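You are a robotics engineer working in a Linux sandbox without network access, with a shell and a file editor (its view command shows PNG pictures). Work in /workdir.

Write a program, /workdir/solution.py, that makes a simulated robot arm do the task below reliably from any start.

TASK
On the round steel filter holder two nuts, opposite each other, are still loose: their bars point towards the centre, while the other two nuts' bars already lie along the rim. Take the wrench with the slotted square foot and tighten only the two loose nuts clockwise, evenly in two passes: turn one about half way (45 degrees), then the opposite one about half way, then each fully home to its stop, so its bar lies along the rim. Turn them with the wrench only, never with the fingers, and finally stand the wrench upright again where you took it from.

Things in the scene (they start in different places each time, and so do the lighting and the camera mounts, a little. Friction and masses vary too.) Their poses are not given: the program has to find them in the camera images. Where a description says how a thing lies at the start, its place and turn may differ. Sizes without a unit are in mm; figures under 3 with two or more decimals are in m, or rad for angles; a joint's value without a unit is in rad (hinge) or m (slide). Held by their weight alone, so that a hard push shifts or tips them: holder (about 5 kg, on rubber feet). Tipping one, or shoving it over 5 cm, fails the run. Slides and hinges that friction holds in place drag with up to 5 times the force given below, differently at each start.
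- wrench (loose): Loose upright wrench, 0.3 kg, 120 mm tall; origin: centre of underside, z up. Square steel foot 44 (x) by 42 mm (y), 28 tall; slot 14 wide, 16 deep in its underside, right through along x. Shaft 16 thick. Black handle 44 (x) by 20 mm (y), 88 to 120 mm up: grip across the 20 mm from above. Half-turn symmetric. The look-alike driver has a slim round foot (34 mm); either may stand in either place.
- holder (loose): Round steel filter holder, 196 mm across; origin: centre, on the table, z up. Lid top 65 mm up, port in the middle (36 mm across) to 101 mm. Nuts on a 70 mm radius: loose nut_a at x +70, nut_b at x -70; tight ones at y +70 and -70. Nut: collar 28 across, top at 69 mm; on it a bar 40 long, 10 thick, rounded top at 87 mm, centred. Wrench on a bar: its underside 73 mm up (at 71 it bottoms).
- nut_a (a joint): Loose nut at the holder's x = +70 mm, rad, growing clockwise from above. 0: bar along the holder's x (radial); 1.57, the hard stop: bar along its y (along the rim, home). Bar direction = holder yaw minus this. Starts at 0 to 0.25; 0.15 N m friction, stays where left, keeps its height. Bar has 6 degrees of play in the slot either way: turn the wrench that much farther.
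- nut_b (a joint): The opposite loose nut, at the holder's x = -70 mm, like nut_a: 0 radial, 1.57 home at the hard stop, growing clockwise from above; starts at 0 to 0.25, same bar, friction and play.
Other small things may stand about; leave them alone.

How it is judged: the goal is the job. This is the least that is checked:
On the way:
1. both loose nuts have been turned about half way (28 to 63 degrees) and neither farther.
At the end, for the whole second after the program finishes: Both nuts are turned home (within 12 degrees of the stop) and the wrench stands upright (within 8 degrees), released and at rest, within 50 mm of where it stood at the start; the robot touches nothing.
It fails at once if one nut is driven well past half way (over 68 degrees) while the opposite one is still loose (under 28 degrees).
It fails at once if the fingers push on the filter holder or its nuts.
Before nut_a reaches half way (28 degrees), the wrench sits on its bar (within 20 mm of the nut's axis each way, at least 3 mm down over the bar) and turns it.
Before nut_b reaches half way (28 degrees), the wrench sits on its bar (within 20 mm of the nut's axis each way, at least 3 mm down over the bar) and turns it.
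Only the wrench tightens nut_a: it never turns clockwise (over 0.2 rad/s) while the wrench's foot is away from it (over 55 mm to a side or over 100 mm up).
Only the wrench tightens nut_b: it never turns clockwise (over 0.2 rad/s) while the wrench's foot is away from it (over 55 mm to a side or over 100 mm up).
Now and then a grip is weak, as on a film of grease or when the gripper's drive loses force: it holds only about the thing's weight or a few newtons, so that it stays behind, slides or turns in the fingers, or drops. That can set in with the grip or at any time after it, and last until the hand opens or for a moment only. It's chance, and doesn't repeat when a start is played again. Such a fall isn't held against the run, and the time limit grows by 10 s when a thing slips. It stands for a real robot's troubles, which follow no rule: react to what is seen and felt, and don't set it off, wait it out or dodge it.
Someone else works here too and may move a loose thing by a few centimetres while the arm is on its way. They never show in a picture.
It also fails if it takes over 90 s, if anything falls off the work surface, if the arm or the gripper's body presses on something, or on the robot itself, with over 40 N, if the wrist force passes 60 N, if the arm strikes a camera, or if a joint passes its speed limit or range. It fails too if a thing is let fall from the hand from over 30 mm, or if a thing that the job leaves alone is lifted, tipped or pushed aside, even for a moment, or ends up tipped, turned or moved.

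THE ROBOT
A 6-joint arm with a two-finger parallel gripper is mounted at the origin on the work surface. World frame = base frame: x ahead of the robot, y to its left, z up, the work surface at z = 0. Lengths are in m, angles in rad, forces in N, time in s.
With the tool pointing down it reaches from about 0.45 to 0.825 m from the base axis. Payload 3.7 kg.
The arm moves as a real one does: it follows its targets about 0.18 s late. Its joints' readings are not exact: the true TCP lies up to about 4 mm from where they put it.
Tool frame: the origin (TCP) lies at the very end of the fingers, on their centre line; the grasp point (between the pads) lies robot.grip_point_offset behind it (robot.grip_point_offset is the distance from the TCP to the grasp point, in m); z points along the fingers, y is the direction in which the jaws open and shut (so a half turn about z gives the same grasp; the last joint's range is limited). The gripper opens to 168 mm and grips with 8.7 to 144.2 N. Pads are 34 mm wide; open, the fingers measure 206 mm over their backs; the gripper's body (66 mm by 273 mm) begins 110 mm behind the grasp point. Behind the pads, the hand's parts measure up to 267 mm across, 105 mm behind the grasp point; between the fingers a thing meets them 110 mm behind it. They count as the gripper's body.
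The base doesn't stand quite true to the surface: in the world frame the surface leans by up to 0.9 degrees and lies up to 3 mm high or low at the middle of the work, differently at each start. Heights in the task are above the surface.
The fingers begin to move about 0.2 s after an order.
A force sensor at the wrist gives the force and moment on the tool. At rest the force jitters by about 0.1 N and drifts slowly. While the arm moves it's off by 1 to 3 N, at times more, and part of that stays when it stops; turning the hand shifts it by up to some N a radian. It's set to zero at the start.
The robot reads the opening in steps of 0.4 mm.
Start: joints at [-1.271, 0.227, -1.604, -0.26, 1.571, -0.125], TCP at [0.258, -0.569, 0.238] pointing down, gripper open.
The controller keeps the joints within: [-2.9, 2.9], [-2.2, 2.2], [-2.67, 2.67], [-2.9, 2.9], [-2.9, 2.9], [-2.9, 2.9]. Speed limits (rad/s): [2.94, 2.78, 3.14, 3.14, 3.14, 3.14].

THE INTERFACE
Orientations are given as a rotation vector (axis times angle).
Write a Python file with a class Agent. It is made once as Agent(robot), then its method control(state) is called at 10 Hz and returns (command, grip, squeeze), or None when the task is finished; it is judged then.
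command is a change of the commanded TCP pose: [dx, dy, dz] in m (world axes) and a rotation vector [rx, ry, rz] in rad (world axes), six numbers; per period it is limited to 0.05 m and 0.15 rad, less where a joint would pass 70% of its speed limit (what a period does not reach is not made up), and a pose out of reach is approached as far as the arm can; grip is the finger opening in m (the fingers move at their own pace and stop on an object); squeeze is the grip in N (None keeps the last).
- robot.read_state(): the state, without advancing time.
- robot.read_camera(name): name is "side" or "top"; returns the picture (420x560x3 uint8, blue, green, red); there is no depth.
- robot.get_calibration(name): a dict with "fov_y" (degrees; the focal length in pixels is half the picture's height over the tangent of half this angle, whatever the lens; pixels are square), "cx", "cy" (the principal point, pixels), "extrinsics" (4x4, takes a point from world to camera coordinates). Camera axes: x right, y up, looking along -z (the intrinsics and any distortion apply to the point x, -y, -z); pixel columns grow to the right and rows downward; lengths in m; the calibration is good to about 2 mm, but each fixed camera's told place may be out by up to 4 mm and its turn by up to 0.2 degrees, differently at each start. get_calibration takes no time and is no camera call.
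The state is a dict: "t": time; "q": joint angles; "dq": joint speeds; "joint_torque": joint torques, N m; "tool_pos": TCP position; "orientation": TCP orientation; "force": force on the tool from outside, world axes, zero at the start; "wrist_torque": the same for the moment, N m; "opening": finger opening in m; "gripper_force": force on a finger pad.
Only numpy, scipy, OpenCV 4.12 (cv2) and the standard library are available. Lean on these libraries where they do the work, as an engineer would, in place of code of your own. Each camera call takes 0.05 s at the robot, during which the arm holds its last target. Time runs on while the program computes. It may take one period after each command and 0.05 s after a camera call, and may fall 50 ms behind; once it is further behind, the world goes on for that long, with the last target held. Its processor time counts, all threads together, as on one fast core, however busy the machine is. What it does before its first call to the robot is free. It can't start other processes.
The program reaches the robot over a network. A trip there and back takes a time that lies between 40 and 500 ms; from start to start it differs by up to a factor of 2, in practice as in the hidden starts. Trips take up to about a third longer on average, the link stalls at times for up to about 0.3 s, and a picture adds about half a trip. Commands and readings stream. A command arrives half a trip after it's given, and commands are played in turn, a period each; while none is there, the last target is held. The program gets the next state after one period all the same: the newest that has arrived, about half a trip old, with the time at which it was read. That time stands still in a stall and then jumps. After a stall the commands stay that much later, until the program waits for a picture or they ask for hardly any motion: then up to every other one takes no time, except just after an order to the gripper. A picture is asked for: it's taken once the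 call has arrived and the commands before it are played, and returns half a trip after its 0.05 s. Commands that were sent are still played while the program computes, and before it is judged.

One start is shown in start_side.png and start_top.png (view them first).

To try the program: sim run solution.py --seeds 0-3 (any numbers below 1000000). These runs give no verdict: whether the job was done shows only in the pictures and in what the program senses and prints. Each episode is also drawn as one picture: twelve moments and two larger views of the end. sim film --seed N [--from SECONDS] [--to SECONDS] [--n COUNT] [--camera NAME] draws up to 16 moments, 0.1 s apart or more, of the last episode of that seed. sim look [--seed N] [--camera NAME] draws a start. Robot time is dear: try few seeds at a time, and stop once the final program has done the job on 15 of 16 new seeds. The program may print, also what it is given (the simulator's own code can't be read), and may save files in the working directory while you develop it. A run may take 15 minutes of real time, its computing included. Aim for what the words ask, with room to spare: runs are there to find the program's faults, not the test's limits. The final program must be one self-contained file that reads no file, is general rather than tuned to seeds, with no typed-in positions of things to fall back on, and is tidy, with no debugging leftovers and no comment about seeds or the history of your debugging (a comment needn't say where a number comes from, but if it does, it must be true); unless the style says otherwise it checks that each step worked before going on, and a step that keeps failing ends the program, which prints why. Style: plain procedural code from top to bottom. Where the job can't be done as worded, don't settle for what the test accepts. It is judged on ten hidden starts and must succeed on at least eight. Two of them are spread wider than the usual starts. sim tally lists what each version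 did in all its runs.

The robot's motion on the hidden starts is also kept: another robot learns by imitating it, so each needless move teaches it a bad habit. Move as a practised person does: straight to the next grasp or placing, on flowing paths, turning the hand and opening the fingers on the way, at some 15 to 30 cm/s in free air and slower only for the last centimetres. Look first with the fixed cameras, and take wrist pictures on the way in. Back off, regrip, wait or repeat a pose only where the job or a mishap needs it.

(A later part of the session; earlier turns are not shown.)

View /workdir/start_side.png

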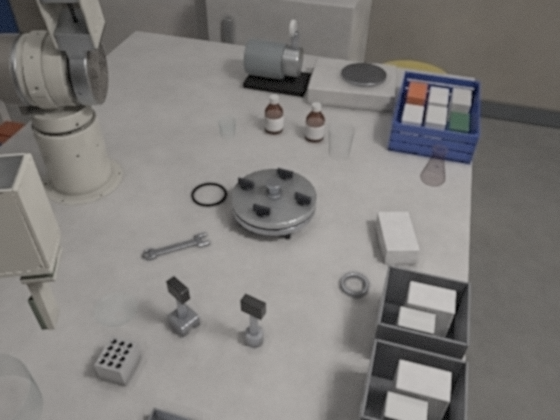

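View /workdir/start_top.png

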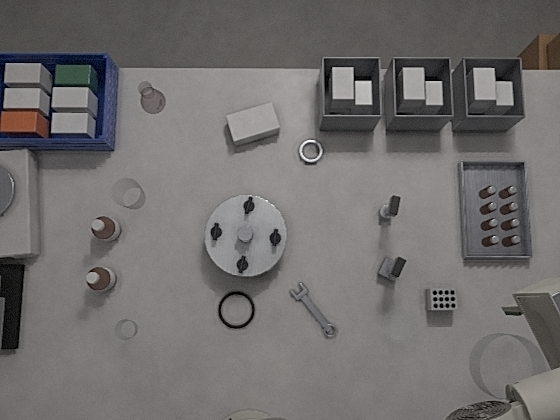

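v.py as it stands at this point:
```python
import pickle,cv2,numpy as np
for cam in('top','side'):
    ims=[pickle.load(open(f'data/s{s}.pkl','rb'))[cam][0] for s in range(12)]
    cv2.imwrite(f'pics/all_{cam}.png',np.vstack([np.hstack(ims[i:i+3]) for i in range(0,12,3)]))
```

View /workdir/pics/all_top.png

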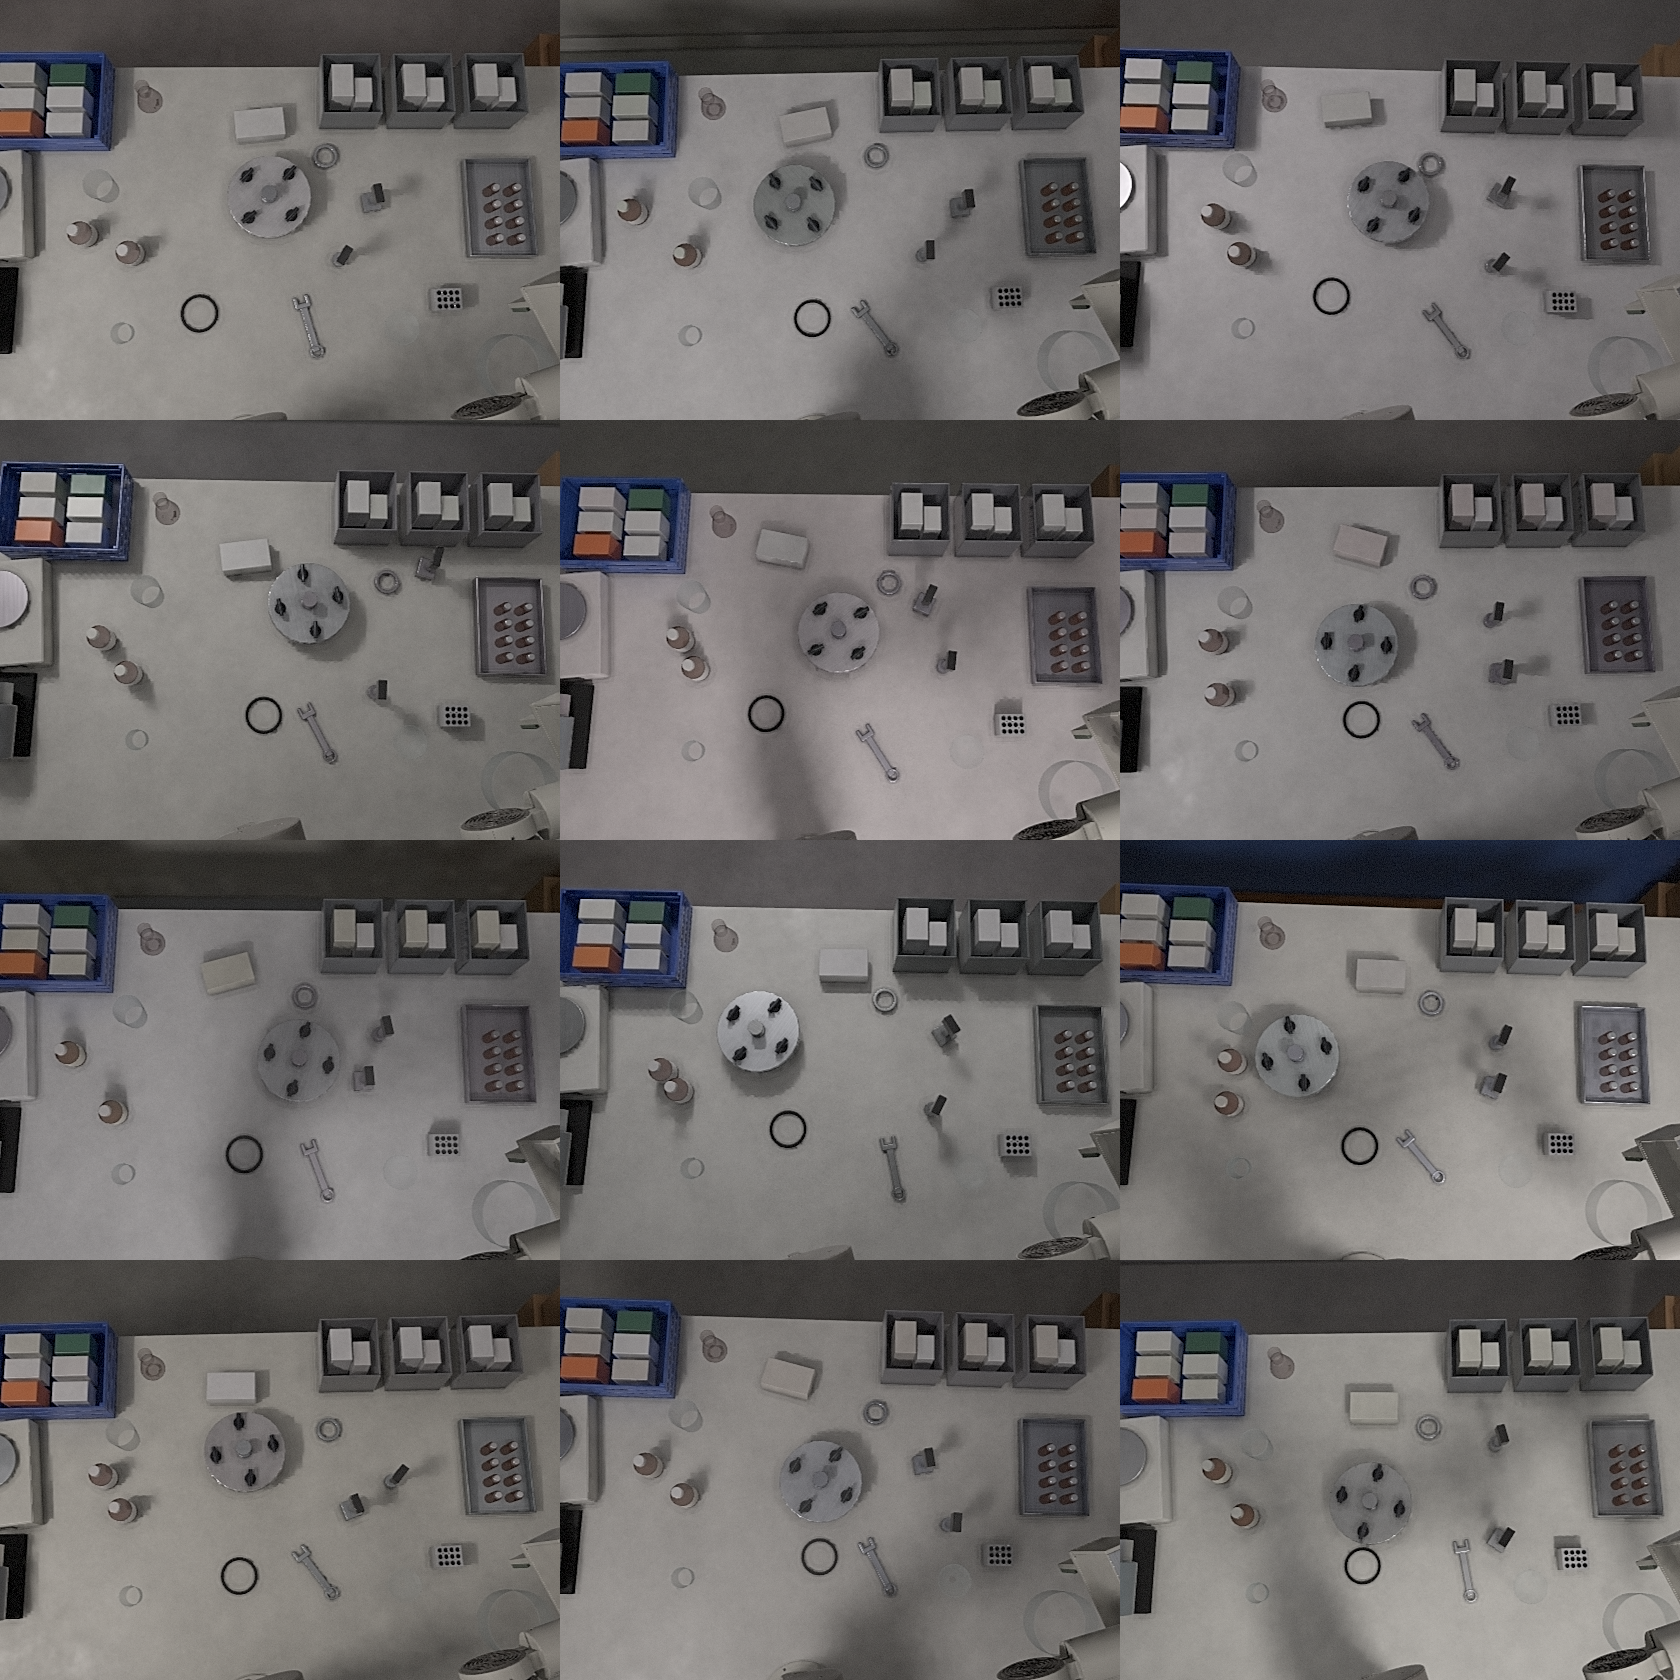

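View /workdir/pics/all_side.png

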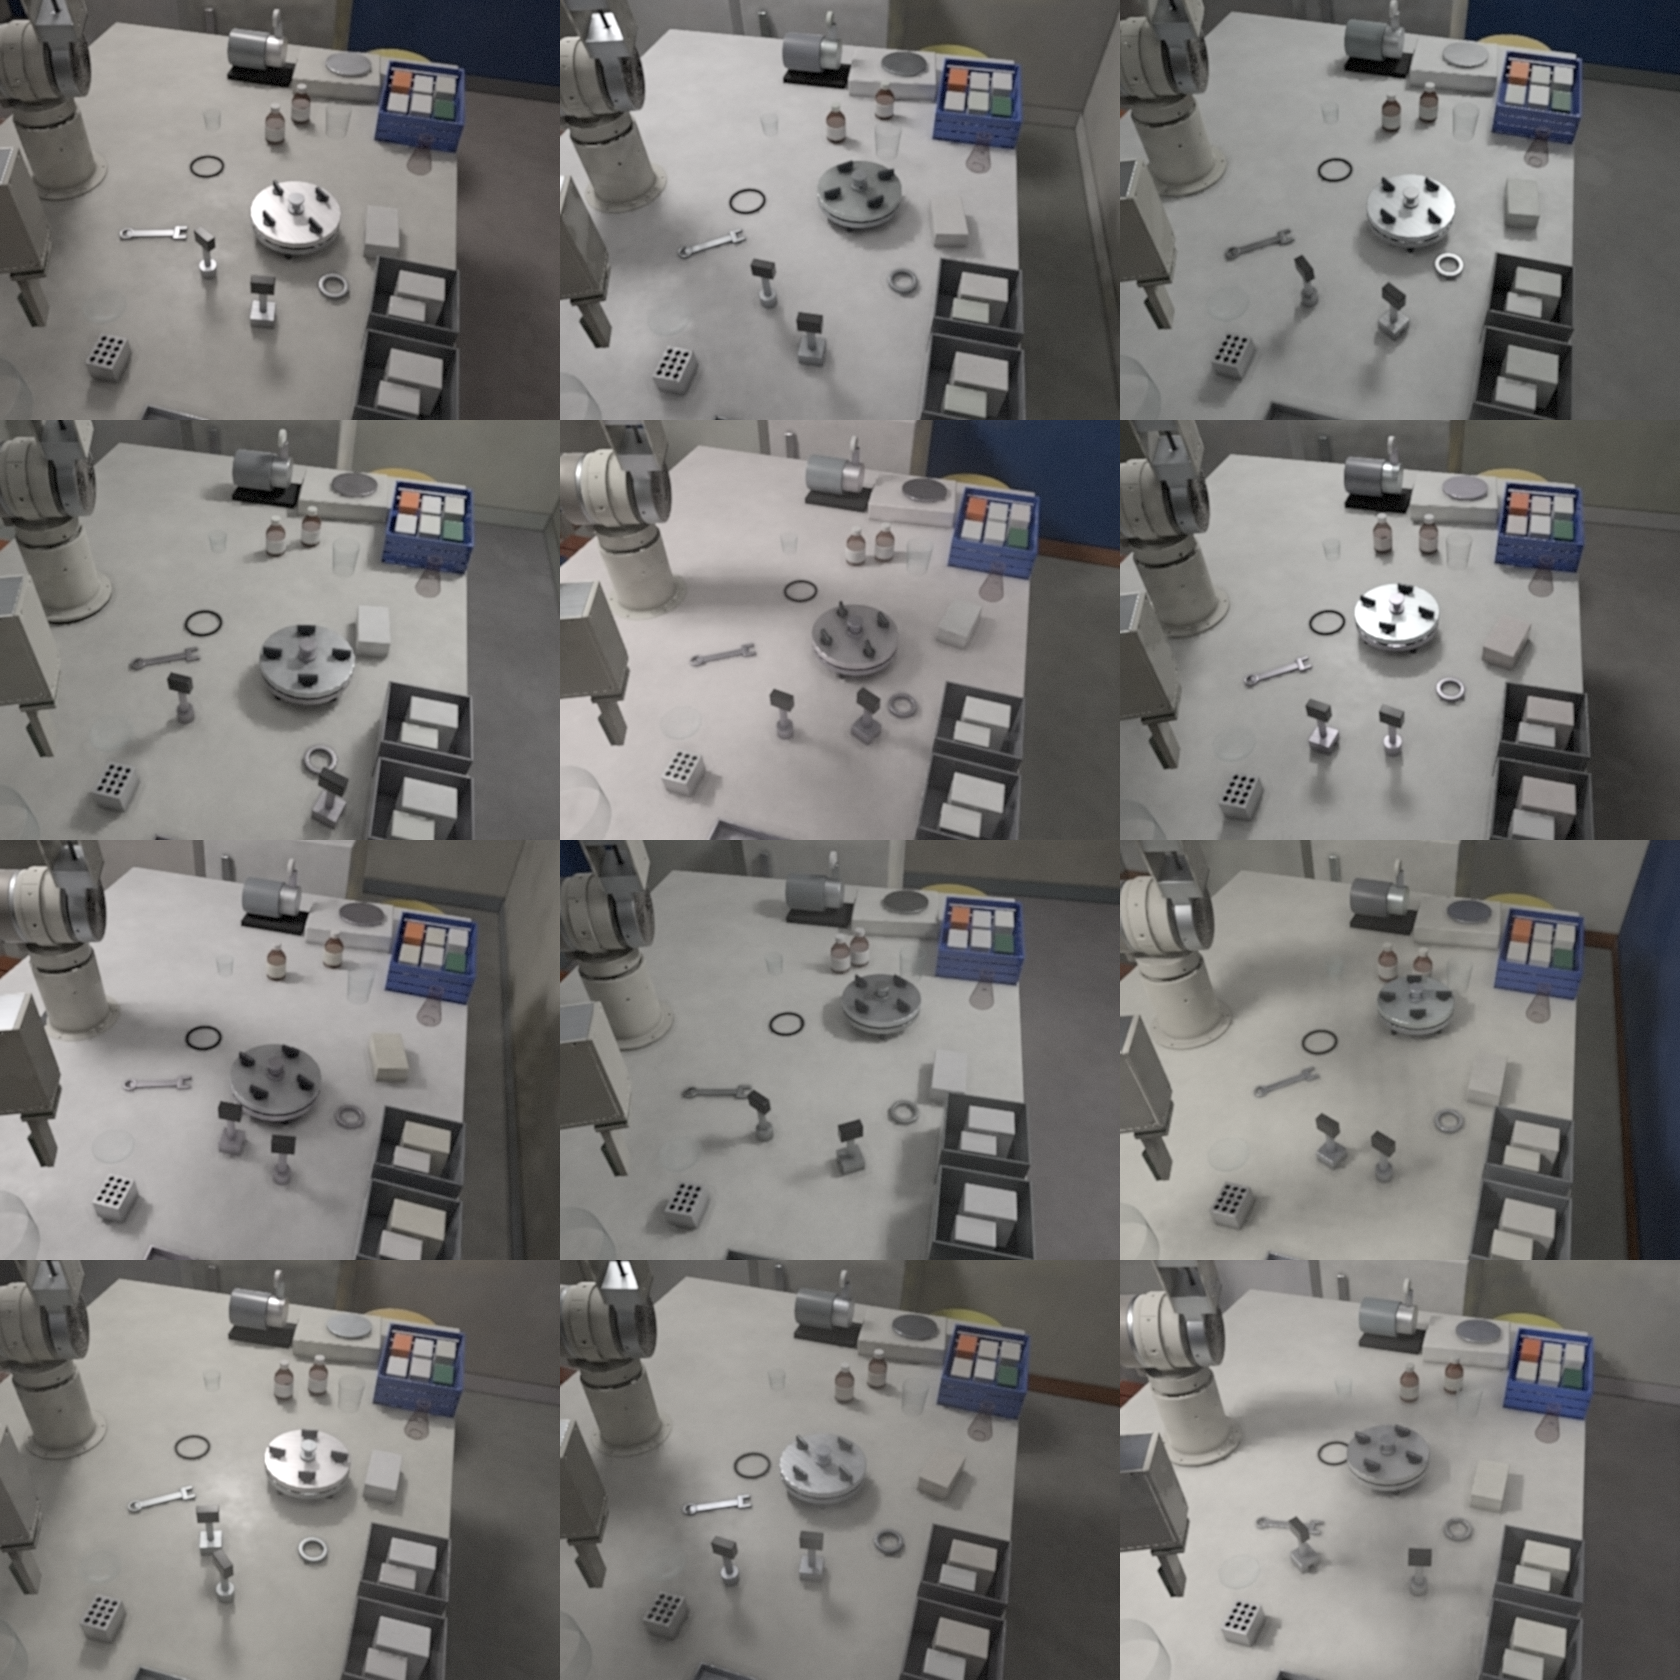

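```bash
cd /workdir; ls data; cat > v.py <<'E'
import pickle,cv2,numpy as np
rows=[]
for s,(a,b) in {0:((220,140),(180,170)),6:((250,160),(190,190)),4:((230,150),(190,170))}.items():
    d=pickle.load(open(f'data/s{s}.pkl','rb'))
    r=[]
    for cam,(x,y) in(('top',a),('side',b)):
        im=d[cam][0][y:y+160,x:x+180]
        r.append(cv2.resize(im,None,fx=5,fy=5,interpolation=cv2.INTER_CUBIC))
        print(np.std(d[cam][0].astype(float)-d[cam][1]))
    rows.append(np.hstack(r))
cv2.imwrite('pics/z.png',np.vstack(rows[:2]))
E
python3 v.py
```

View /workdir/pics/z.png

```text
s0.pkl
s1.pkl
s10.pkl
s11.pkl
s12.pkl
s13.pkl
s14.pkl
s15.pkl
s16.pkl
s17.pkl
s18.pkl
s19.pkl
s2.pkl
s20.pkl
s21.pkl
s22.pkl
s23.pkl
s3.pkl
s4.pkl
s5.pkl
s6.pkl
s7.pkl
s8.pkl
s9.pkl
3.535995286092599
2.787494651142949
3.8590565198487026
2.385004947032734
3.560892955386008
2.367200901790362
```

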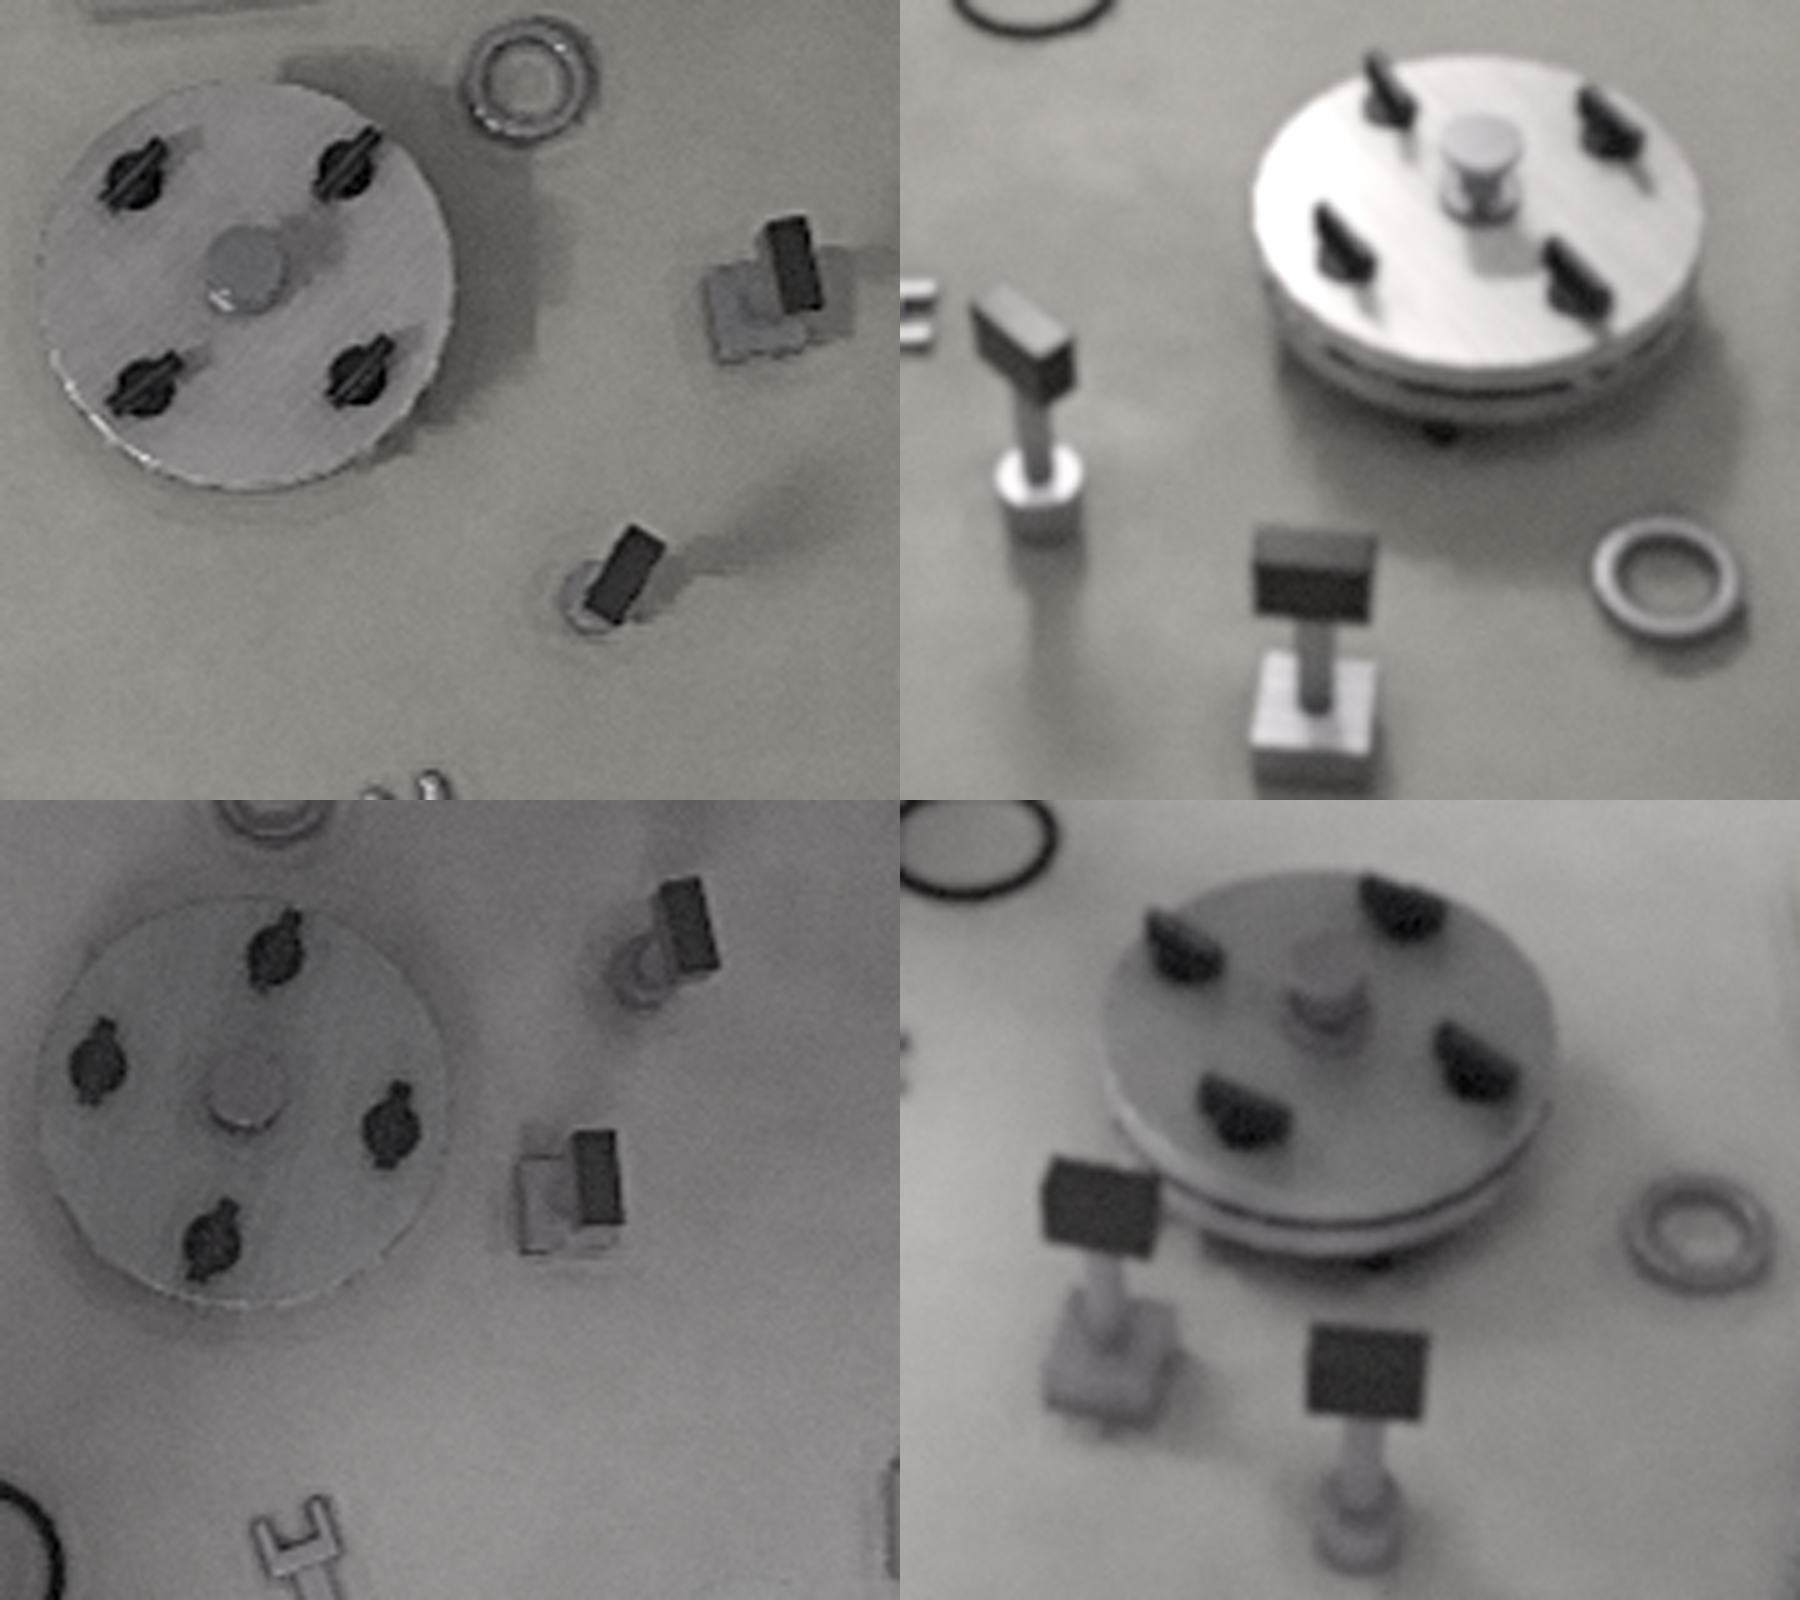

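```bash
cd /workdir; cat > d.py <<'E'
import pickle,cv2,numpy as np
from scipy import ndimage as ni
for s in range(6):
    d=pickle.load(open(f'data/s{s}.pkl','rb'))
    for c in('top','side'):
        E=d['c'+c]['extrinsics']; print(c,np.round(-E[:3,:3].T@E[:3,3],3),end=' ')
    g=np.mean(d['top'],axis=(0,3)); gy=ni.gaussian_filter(g,1,order=(1,0))
    xs=np.r_[140:310,548:558]; ys=[]
    for x in xs:
        k=50+np.argmax(gy[50:90,x]); a,b,c=gy[k-1:k+2,x]; ys.append(k+.5*(a-c)/(a-2*b+c))
    ys=np.array(ys); p=np.polyfit(xs[:170],ys[:170],1); print('top dev at end',np.round(np.median((ys-np.polyval(p,xs))[170:]),2), np.polyfit(xs[:170],ys[:170],2)[0])
E
python3 d.py
```

```text
top [ 0.328 -0.071  1.322] side [ 0.758 -0.871  0.843] top dev at end -0.3 -1.1754487571666113e-06
top [ 0.328 -0.05   1.345] side [ 0.768 -0.849  0.86 ] top dev at end -0.11 8.875042028713684e-07
top [ 0.317 -0.047  1.346] side [ 0.752 -0.857  0.875] top dev at end 0.05 -3.363789610492663e-06
top [ 0.315 -0.055  1.341] side [ 0.725 -0.846  0.843] top dev at end 0.13 1.1479060768415315e-06
top [ 0.325 -0.059  1.35 ] side [ 0.781 -0.875  0.879] top dev at end -0.11 1.7213420087047486e-08
top [ 0.322 -0.056  1.332] side [ 0.741 -0.863  0.854] top dev at end -0.21 -8.672571080607373e-07
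```

```bash
cd /workdir; cat > vis.py <<'E'
import cv2
import numpy as np
from scipy import ndimage
from scipy.optimize import least_squares
from scipy.spatial.transform import Rotation

CAMERAS = ("top", "side")
UP = np.array([0.0, 0.0, 1.0])
NUT_RADIUS = 0.070


# ---------------------------------------------------------------- geometry

def turn_z(angle):
    c, s = np.cos(angle), np.sin(angle)
    return np.array([[c, -s, 0.0], [s, c, 0.0], [0.0, 0.0, 1.0]])


def wrap_half_turn(angle):
    return (angle + np.pi / 2) % np.pi - np.pi / 2


def box(length, width, low, high):
    return np.array([[x * length / 2, y * width / 2, z]
                     for x in (-1, 1) for y in (-1, 1) for z in (low, high)])


def cylinder(diameter, low, high):
    around = np.linspace(0, 2 * np.pi, 24, endpoint=False)
    return np.array([[diameter / 2 * np.cos(a), diameter / 2 * np.sin(a), z]
                     for a in around for z in (low, high)])


# A shape is a list of convex parts, each given by its corners. A pose is (x, y, z, yaw).
HANDLE = box(0.044, 0.020, 0.088, 0.120)
SHAFT = cylinder(0.016, 0.028, 0.088)
SQUARE_FOOT = box(0.044, 0.042, 0.0, 0.028)
ROUND_FOOT = cylinder(0.034, 0.0, 0.028)
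COLLAR = cylinder(0.028, 0.065, 0.069)
BAR = np.vstack([box(0.040, 0.010, 0.069, 0.082),
                 [[x, 0.005 * np.cos(a), 0.082 + 0.005 * np.sin(a)]
                  for x in (-0.02, 0.02) for a in np.linspace(0, np.pi, 7)[1:-1]]])
NUT = [COLLAR, BAR]


def place(points, pose):
    return points @ turn_z(pose[3]).T + pose[:3]


def nut_pose(holder, index, lean):
    """Nuts 0 and 1 are the loose ones; holder is (x, y, z, yaw, turn of 0, turn of 1)."""
    bearing = holder[3] + (0, np.pi, np.pi / 2, -np.pi / 2)[index]
    arm = NUT_RADIUS * np.array([np.cos(bearing), np.sin(bearing)])
    turned = holder[4 + index] if index < 2 else 0.0
    return np.array([holder[0] + arm[0], holder[1] + arm[1], holder[2] + lean @ arm,
                     holder[3] - turned])


# ------------------------------------------------------------------ vision

def make_camera(calibration, rows):
    pose = np.diag([1.0, -1.0, -1.0]) @ np.asarray(calibration["extrinsics"])[:3]
    return {"focal": rows / 2 / np.tan(np.radians(calibration["fov_y"]) / 2),
            "centre": np.array([calibration["cx"], calibration["cy"]]),
            "turn": pose[:, :3], "place": -pose[:, :3].T @ pose[:, 3]}


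def nudge_camera(camera, change):
    return {**camera, "place": camera["place"] + change[:3],
            "turn": cv2.Rodrigues(change[3:6])[0] @ camera["turn"]}


def project(camera, points):
    seen = (points - camera["place"]) @ camera["turn"].T
    return camera["centre"] + camera["focal"] * seen[..., :2] / seen[..., 2:]


def sample(image, pixels):
    return ndimage.map_coordinates(image, [pixels[..., 1], pixels[..., 0]], order=1, mode="nearest")


def outline(camera, parts, pose, hidden_by=()):
    """Points of a shape's outline, in the shape's frame, and their outward picture normals."""
    hulls = []
    for part in [*parts, *hidden_by]:
        pixels = project(camera, place(part, pose))
        order = cv2.convexHull(pixels.astype(np.float32), returnPoints=False)[:, 0]
        sides = np.roll(pixels[order], -1, axis=0) - pixels[order]
        lengths = np.linalg.norm(sides, axis=1)
        hulls.append((part[order], pixels[order], sides[:, ::-1] * (1, -1) / lengths[:, None], lengths))
    points, normals = [], []
    for i, (corners, _, outward, lengths) in enumerate(hulls[:len(parts)]):
        ends = np.r_[0, np.cumsum(lengths)]
        along = np.arange(0.5, ends[-1], 1.0)
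        spots = np.column_stack([np.interp(along, ends, np.r_[c, c[0]]) for c in corners.T])
        pixels = project(camera, place(spots, pose))
        free = np.ones(len(spots), bool)
        for j, (_, other, other_outward, _) in enumerate(hulls):
            if j != i:
                free &= (pixels @ other_outward.T - (other * other_outward).sum(1)).max(1) > 0.7
        points.append(spots[free])
        normals.append(outward[np.searchsorted(ends, along) - 1][free])
    return np.vstack(points), np.vstack(normals)


def slopes_across(image, pixels, normals, steps):
    line = pixels[:, None] + steps[None, :, None] * normals[:, None]
    return sample(image, line + 0.5 * normals[:, None]) - sample(image, line - 0.5 * normals[:, None])


def match_edges(camera, image, parts, pose, reach):
    """Pair each outline point of a dark shape with the dark-to-light edge next to it."""
    points, normals = outline(camera, parts, pose)
    pixels = project(camera, place(points, pose))
    steps = np.arange(-reach, reach + 0.01, 0.25)
    slopes = slopes_across(image, pixels, normals, steps)
    peak = steps[np.argmax(slopes * np.exp(-0.5 * (steps / reach) ** 2), axis=1)]
    near = np.clip(slopes, 0, None) ** 2 * (np.abs(steps - peak[:, None]) <= 1.0) + 1e-9
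    offset = near @ steps / near.sum(1)
    good = (np.abs(peak) < reach) & (slopes.max(1) > 2.0)
    return points[good], normals[good], (pixels + offset[:, None] * normals)[good]


def edge_misfit(camera, match, pose):
    points, normals, edges = match
    return ((project(camera, place(points, pose)) - edges) * normals).sum(1)


def outline_share(camera, image, parts, pose):
    """The share of a dark shape's outline that shows in the picture."""
    match = match_edges(camera, image, parts, pose, 2.5)
    return np.sum(np.abs(edge_misfit(camera, match, pose)) < 1.0) / len(outline(camera, parts, pose)[0])


def fit_shapes(images, scene, guess, spread, reaches=(3.0, 2.0, 2.0)):
    """Fit parameters to the pictures; scene(parameters) gives cameras and (shape, pose) pairs."""
    guess, spread = np.asarray(guess, float), np.asarray(spread, float)
    change = np.zeros(len(guess))
    for reach in reaches:
        cameras, things = scene(guess + change * spread)
        matches = [(name, i, match_edges(cameras[name], image, shape, pose, reach))
                   for name, image in images.items() for i, (shape, pose) in enumerate(things)]

        def misfit(trial):
            cameras, things = scene(guess + trial * spread)
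            error = np.concatenate([edge_misfit(cameras[name], match, things[i][1])
                                    for name, i, match in matches]) / 0.5
            return np.r_[np.sign(error) * np.sqrt(np.log1p(error ** 2)), trial]

        change = least_squares(misfit, change, method="lm", ftol=2e-3).x
    return guess + change * spread


def darkness(image):
    """How much darker each pixel is than its surroundings, from 0 to 1."""
    around = cv2.morphologyEx(image, cv2.MORPH_CLOSE, np.ones((31, 31), np.uint8))
    return 1 - image / np.maximum(around, 1)


CELL = 0.0025
GRID = np.stack(np.meshgrid(np.arange(0.30, 0.92, CELL), np.arange(-0.62, 0.50, CELL),
                            indexing="ij"), axis=-1)


def plan_view(camera, image, height):
    pixels = project(camera, np.dstack([GRID, np.full(GRID.shape[:2], height)]))
    return cv2.remap(image, pixels.astype(np.float32), None, cv2.INTER_LINEAR)


def spots(plan, size):
    return cv2.GaussianBlur(plan, (0, 0), size / CELL) - cv2.GaussianBlur(plan, (0, 0), 3 * size / CELL)


def peaks(score, count):
    found = np.argwhere((score == ndimage.maximum_filter(score, 15)) & (score > 0))
    return [tuple(cell) for cell in found[np.argsort(-score[tuple(found.T)])[:count]]]


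def holder_things(holder, lean):
    return [(NUT, nut_pose(holder, i, lean)) for i in range(4)]


def find_holder(cameras, images, lean):
    """Look for four dark nuts on a circle, two of them with their bars pointing inwards."""
    blobs = spots(plan_view(cameras["top"], darkness(images["top"]), 0.075), 0.008)
    yaws = np.radians(np.arange(0, 90, 3))
    scores = np.array([np.min([np.roll(blobs, -np.rint(nut_pose([0, 0, 0, yaw, 0, 0], i, lean)[:2] / CELL)
                                       .astype(int), (0, 1)) for i in range(4)], axis=0) for yaw in yaws])
    for cell in peaks(scores.max(0), 4):
        yaw = yaws[np.argmax(scores[:, cell[0], cell[1]])]
        fits = [fit_shapes({"top": images["top"]}, lambda h: (cameras, holder_things(h, lean)),
                           [*GRID[cell], 0, yaw - quarter, 0.12, 0.12],
                           [0.01, 0.01, 0.001, 0.05, 0.1, 0.1], (3.0, 2.0)) for quarter in (0, np.pi / 2)]
        shares = [np.mean([outline_share(cameras["top"], images["top"], *thing)
                           for thing in holder_things(fit, lean)]) for fit in fits]
        print('holder',np.round(shares,2),end=' ')
        if max(shares) > 0.7:
            return fits[np.argmax(shares)]
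    return None


def edge_strength(camera, image, parts, pose, hidden_by=()):
    points, normals = outline(camera, parts, pose, hidden_by)
    return slopes_across(image, project(camera, place(points, pose)), normals, np.array([-0.5, 0, 0.5]))


def find_handles(cameras, images):
    """Poses of the upright tools with a black handle."""
    blobs = [spots(plan_view(cameras[name], darkness(images[name]), 0.104), 0.010) for name in CAMERAS]
    found = []
    for cell in peaks(blobs[0] * np.sqrt(np.clip(ndimage.maximum_filter(blobs[1], 7), 0, None)), 6):
        trials = [np.array([*GRID[cell], 0, yaw]) for yaw in np.radians(np.arange(-90, 90, 15))]
        pose = max(trials, key=lambda p: edge_strength(cameras["top"], images["top"], [HANDLE], p).mean())
        pose = fit_shapes({"top": images["top"]}, lambda p: (cameras, [([HANDLE], p)]), pose,
                          [0.01, 0.01, 0.001, 0.5], (3.0, 2.0))
        other = fit_shapes({"side": images["side"]}, lambda p: (cameras, [([HANDLE], p)]), pose,
                           [0.01, 0.01, 0.005, 0.01], (6.0, 3.0))
        shares = [outline_share(cameras[n], images[n], [HANDLE], p) for n, p in zip(CAMERAS, (pose, other))]
        print(np.round(shares,2),end=' ')
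        if min(shares) > 0.6:
            found.append(pose)
        if len(found) == 2:
            break
    return found


def squareness(cameras, images, pose):
    """Positive where a tool's foot has a square outline, negative where it has a round one."""
    return sum(sign * np.sqrt(np.abs(edge_strength(cameras[name], images[name], [foot], pose,
                                                   [SHAFT, HANDLE])).max(1)).mean()
               for name in images for sign, foot in ((1, SQUARE_FOOT), (-1, ROUND_FOOT)))


def survey(cameras, images, holder, tools):
    """Fit holder, tools, the surface's lean and the cameras' mounting errors all together."""
    def unpack(p):
        lean = p[13:15]
        on_surface = lambda q: np.concatenate([q[:2], [p[12] + lean @ (q[:2] - holder[:2])], q[2:]])
        return ({name: nudge_camera(cameras[name], p[6 * i:6 * i + 6]) for i, name in enumerate(CAMERAS)},
                lean, on_surface(p[15:20]), [on_surface(q) for q in p[20:].reshape(-1, 3)])

    def scene(p):
        cameras, lean, holder, tools = unpack(p)
        return cameras, holder_things(holder, lean) + [([HANDLE], pose) for pose in tools]

    guess = np.concatenate([np.zeros(15)] + [np.delete(pose, 2) for pose in [holder, *tools]])
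    spread = (([0.002] * 3 + [0.0016] * 3) * 2 + [0.002, 0.008, 0.008]
              + [0.02, 0.02, 0.1, 0.2, 0.2] + [0.02, 0.02, 0.2] * len(tools))
    return unpack(fit_shapes(images, scene, guess, spread, (5.0, 3.0, 2.0)))
E
cat > t.py <<'E'
import pickle,time,sys
from vis import *
np.set_printoptions(suppress=True,linewidth=200)
tiles=[]
for s in range(24):
    d=pickle.load(open(f'data/s{s}.pkl','rb'))
    t=time.process_time()
    cams={n:make_camera(d['c'+n],420) for n in CAMERAS}
    ims={n:cv2.GaussianBlur(d[n][0].astype(np.float32).mean(2),(0,0),0.6) for n in CAMERAS}
    print(s,end=' ')
    h=find_holder(cams,ims,np.zeros(2)); T=find_handles(cams,ims); t1=time.process_time()-t
    c2,lean,h,T=survey(cams,ims,h,T)
    sq=[squareness(c2,ims,p) for p in T]; w=T[np.argmax(sq)]
    print('\n   ',np.round(h,3),np.round(w,3),'sq',np.round(sq,2),'lean',np.round(lean,3),'t %.2f %.2f'%(t1,time.process_time()-t),[np.round(project(c2[n],h[:3])-project(cams[n],h[:3]),1) for n in CAMERAS])
    if s in(0,6,8,11):
      row=[]
      for things,ctr,R in((holder_things(h,lean),h[:3]+.07*UP,45),([([HANDLE,SHAFT,SQUARE_FOOT],w)],w[:3]+.06*UP,30)):
       for n in CAMERAS:
        o=np.rint(project(c2[n],ctr)).astype(int)-R;k=270//R
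        im=cv2.resize(cv2.getRectSubPix(d[n][0],(2*R,2*R),tuple(o+R-.5)),None,fx=k,fy=k,interpolation=cv2.INTER_CUBIC)
        for sh,p in things:
            for q in project(c2[n],place(outline(c2[n],sh,p)[0],p)): cv2.circle(im,tuple(np.rint((q-o+.5)*k-.5).astype(int)),1,(0,255,0),-1)
        row.append(im)
      tiles.append(np.hstack(row))
cv2.imwrite('pics/z.png',np.vstack(tiles))
E
OMP_NUM_THREADS=1 OPENBLAS_NUM_THREADS=1 python3 t.py
```

View /workdir/pics/z.png

```text
0 holder [0.59 0.99] [0.69 0.8 ] [0.81 0.6 ] 
    [ 0.601 -0.04  -0.003 -0.733  0.037  0.178] [ 0.594 -0.288 -0.006  0.162] sq [ 3.24 -3.98] lean [-0.009  0.012] t 0.16 0.30 [array([ 2.2, -1.8]), array([-1.2, -0.5])]
1 holder [1.   0.48] [0.81 0.81] [0.52 0.6 ] [0.48 0.08] [0.78 0.37] [0.43 0.36] [0.35 0.38] 
    [ 0.586  0.054 -0.006  0.706  0.188  0.053] [ 0.581 -0.353 -0.009  0.056] sq [2.38] lean [-0.007  0.008] t 0.17 0.31 [array([1.7, 0.2]), array([0.9, 2.3])]
2 holder [0.48 0.95] [0.63 0.78] [0.74 0.73] 
    [ 0.593 -0.033 -0.005 -0.537  0.228  0.161] [ 0.622 -0.312 -0.009 -0.499] sq [-3.77  1.37] lean [0.013 0.017] t 0.13 0.30 [array([ 3.8, -0.8]), array([0.3, 0.2])]
3 holder [0.99 0.49] [0.54 0.51] [0.63 0.4 ] [0.44 0.32] [0.69 0.37] [0.44 0.53] [0.55 0.31] 
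Traceback (most recent call last):
  File "/workdir/t.py", line 13, in <module>
    sq=[squareness(c2,ims,p) for p in T]; w=T[np.argmax(sq)]
                                              ~~~~~~~~~^^^^
ValueError: attempt to get argmax of an empty sequence
```

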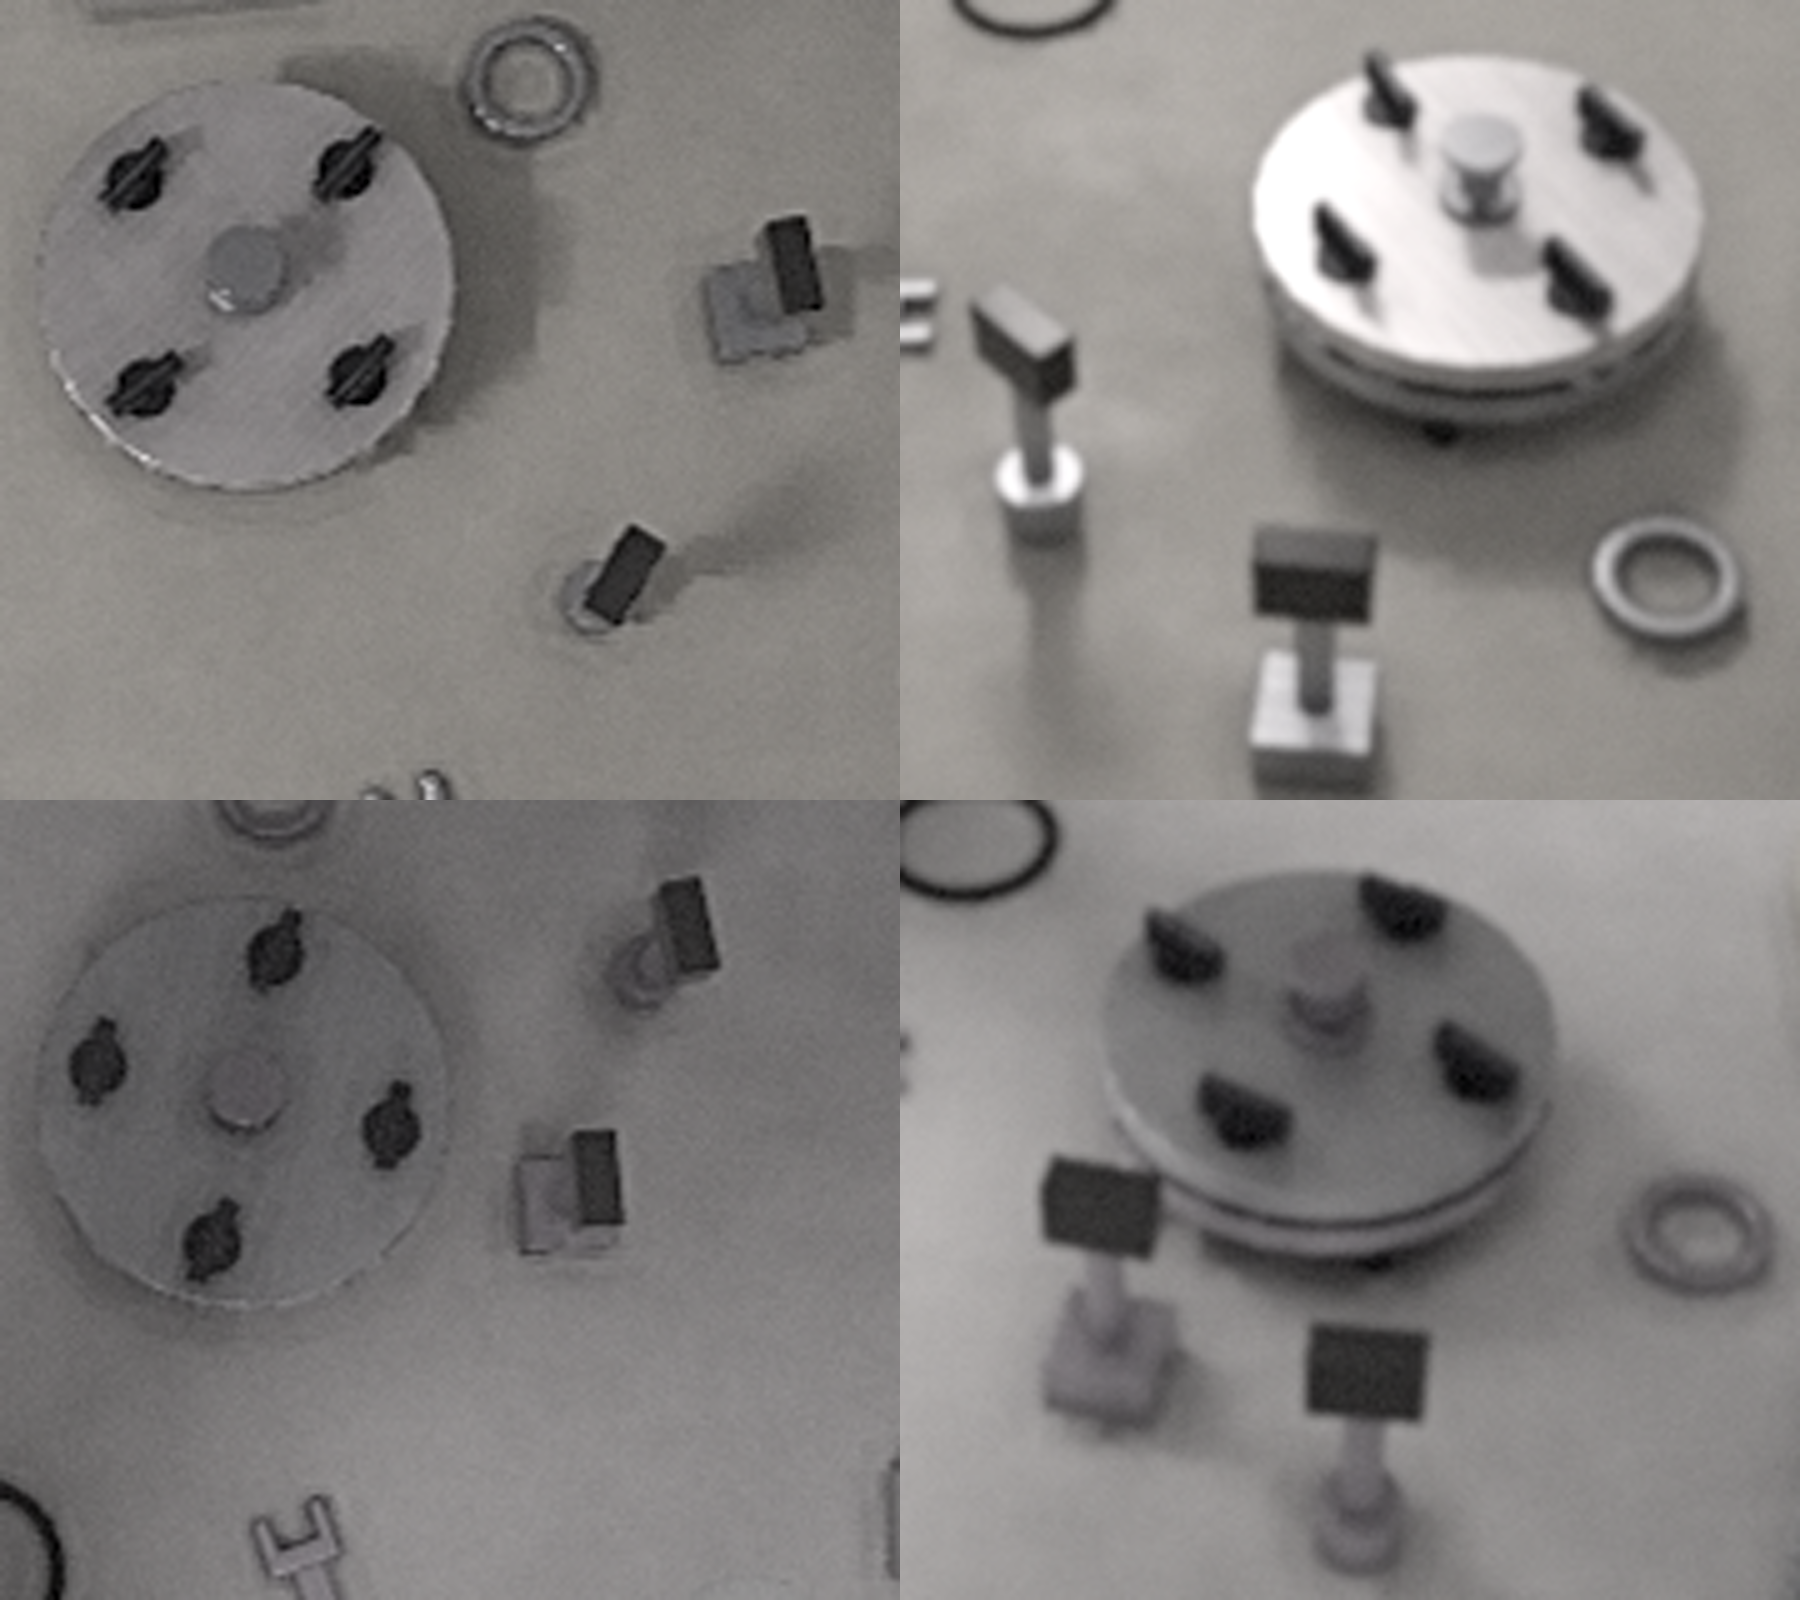

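```bash
cd /workdir; cat > t2.py <<'E'
import pickle,time,sys
from vis import *
tiles=[]
for s in range(12):
    d=pickle.load(open(f'data/s{s}.pkl','rb'))
    cams={n:make_camera(d['c'+n],420) for n in CAMERAS}
    ims={n:cv2.GaussianBlur(d[n][0].astype(np.float32).mean(2),(0,0),0.6) for n in CAMERAS}
    blobs = [spots(plan_view(cams[name], darkness(ims[name]), 0.104), 0.010) for name in CAMERAS]
    for cell in peaks(blobs[0] * np.sqrt(np.clip(ndimage.maximum_filter(blobs[1], 7), 0, None)), 2):
      for n in CAMERAS:
        R=22;o=np.rint(project(cams[n],np.r_[GRID[cell],.09])).astype(int)-R
        tiles.append(cv2.resize(cv2.getRectSubPix(d[n][0],(2*R,2*R),tuple(o+R-.5)),None,fx=5,fy=5,interpolation=cv2.INTER_CUBIC))
cv2.imwrite('pics/z.png',cv2.convertScaleAbs(np.vstack([np.hstack(tiles[i:i+8]) for i in range(0,48,8)]),alpha=1.5))
E
python3 t2.py
```

View /workdir/pics/z.png

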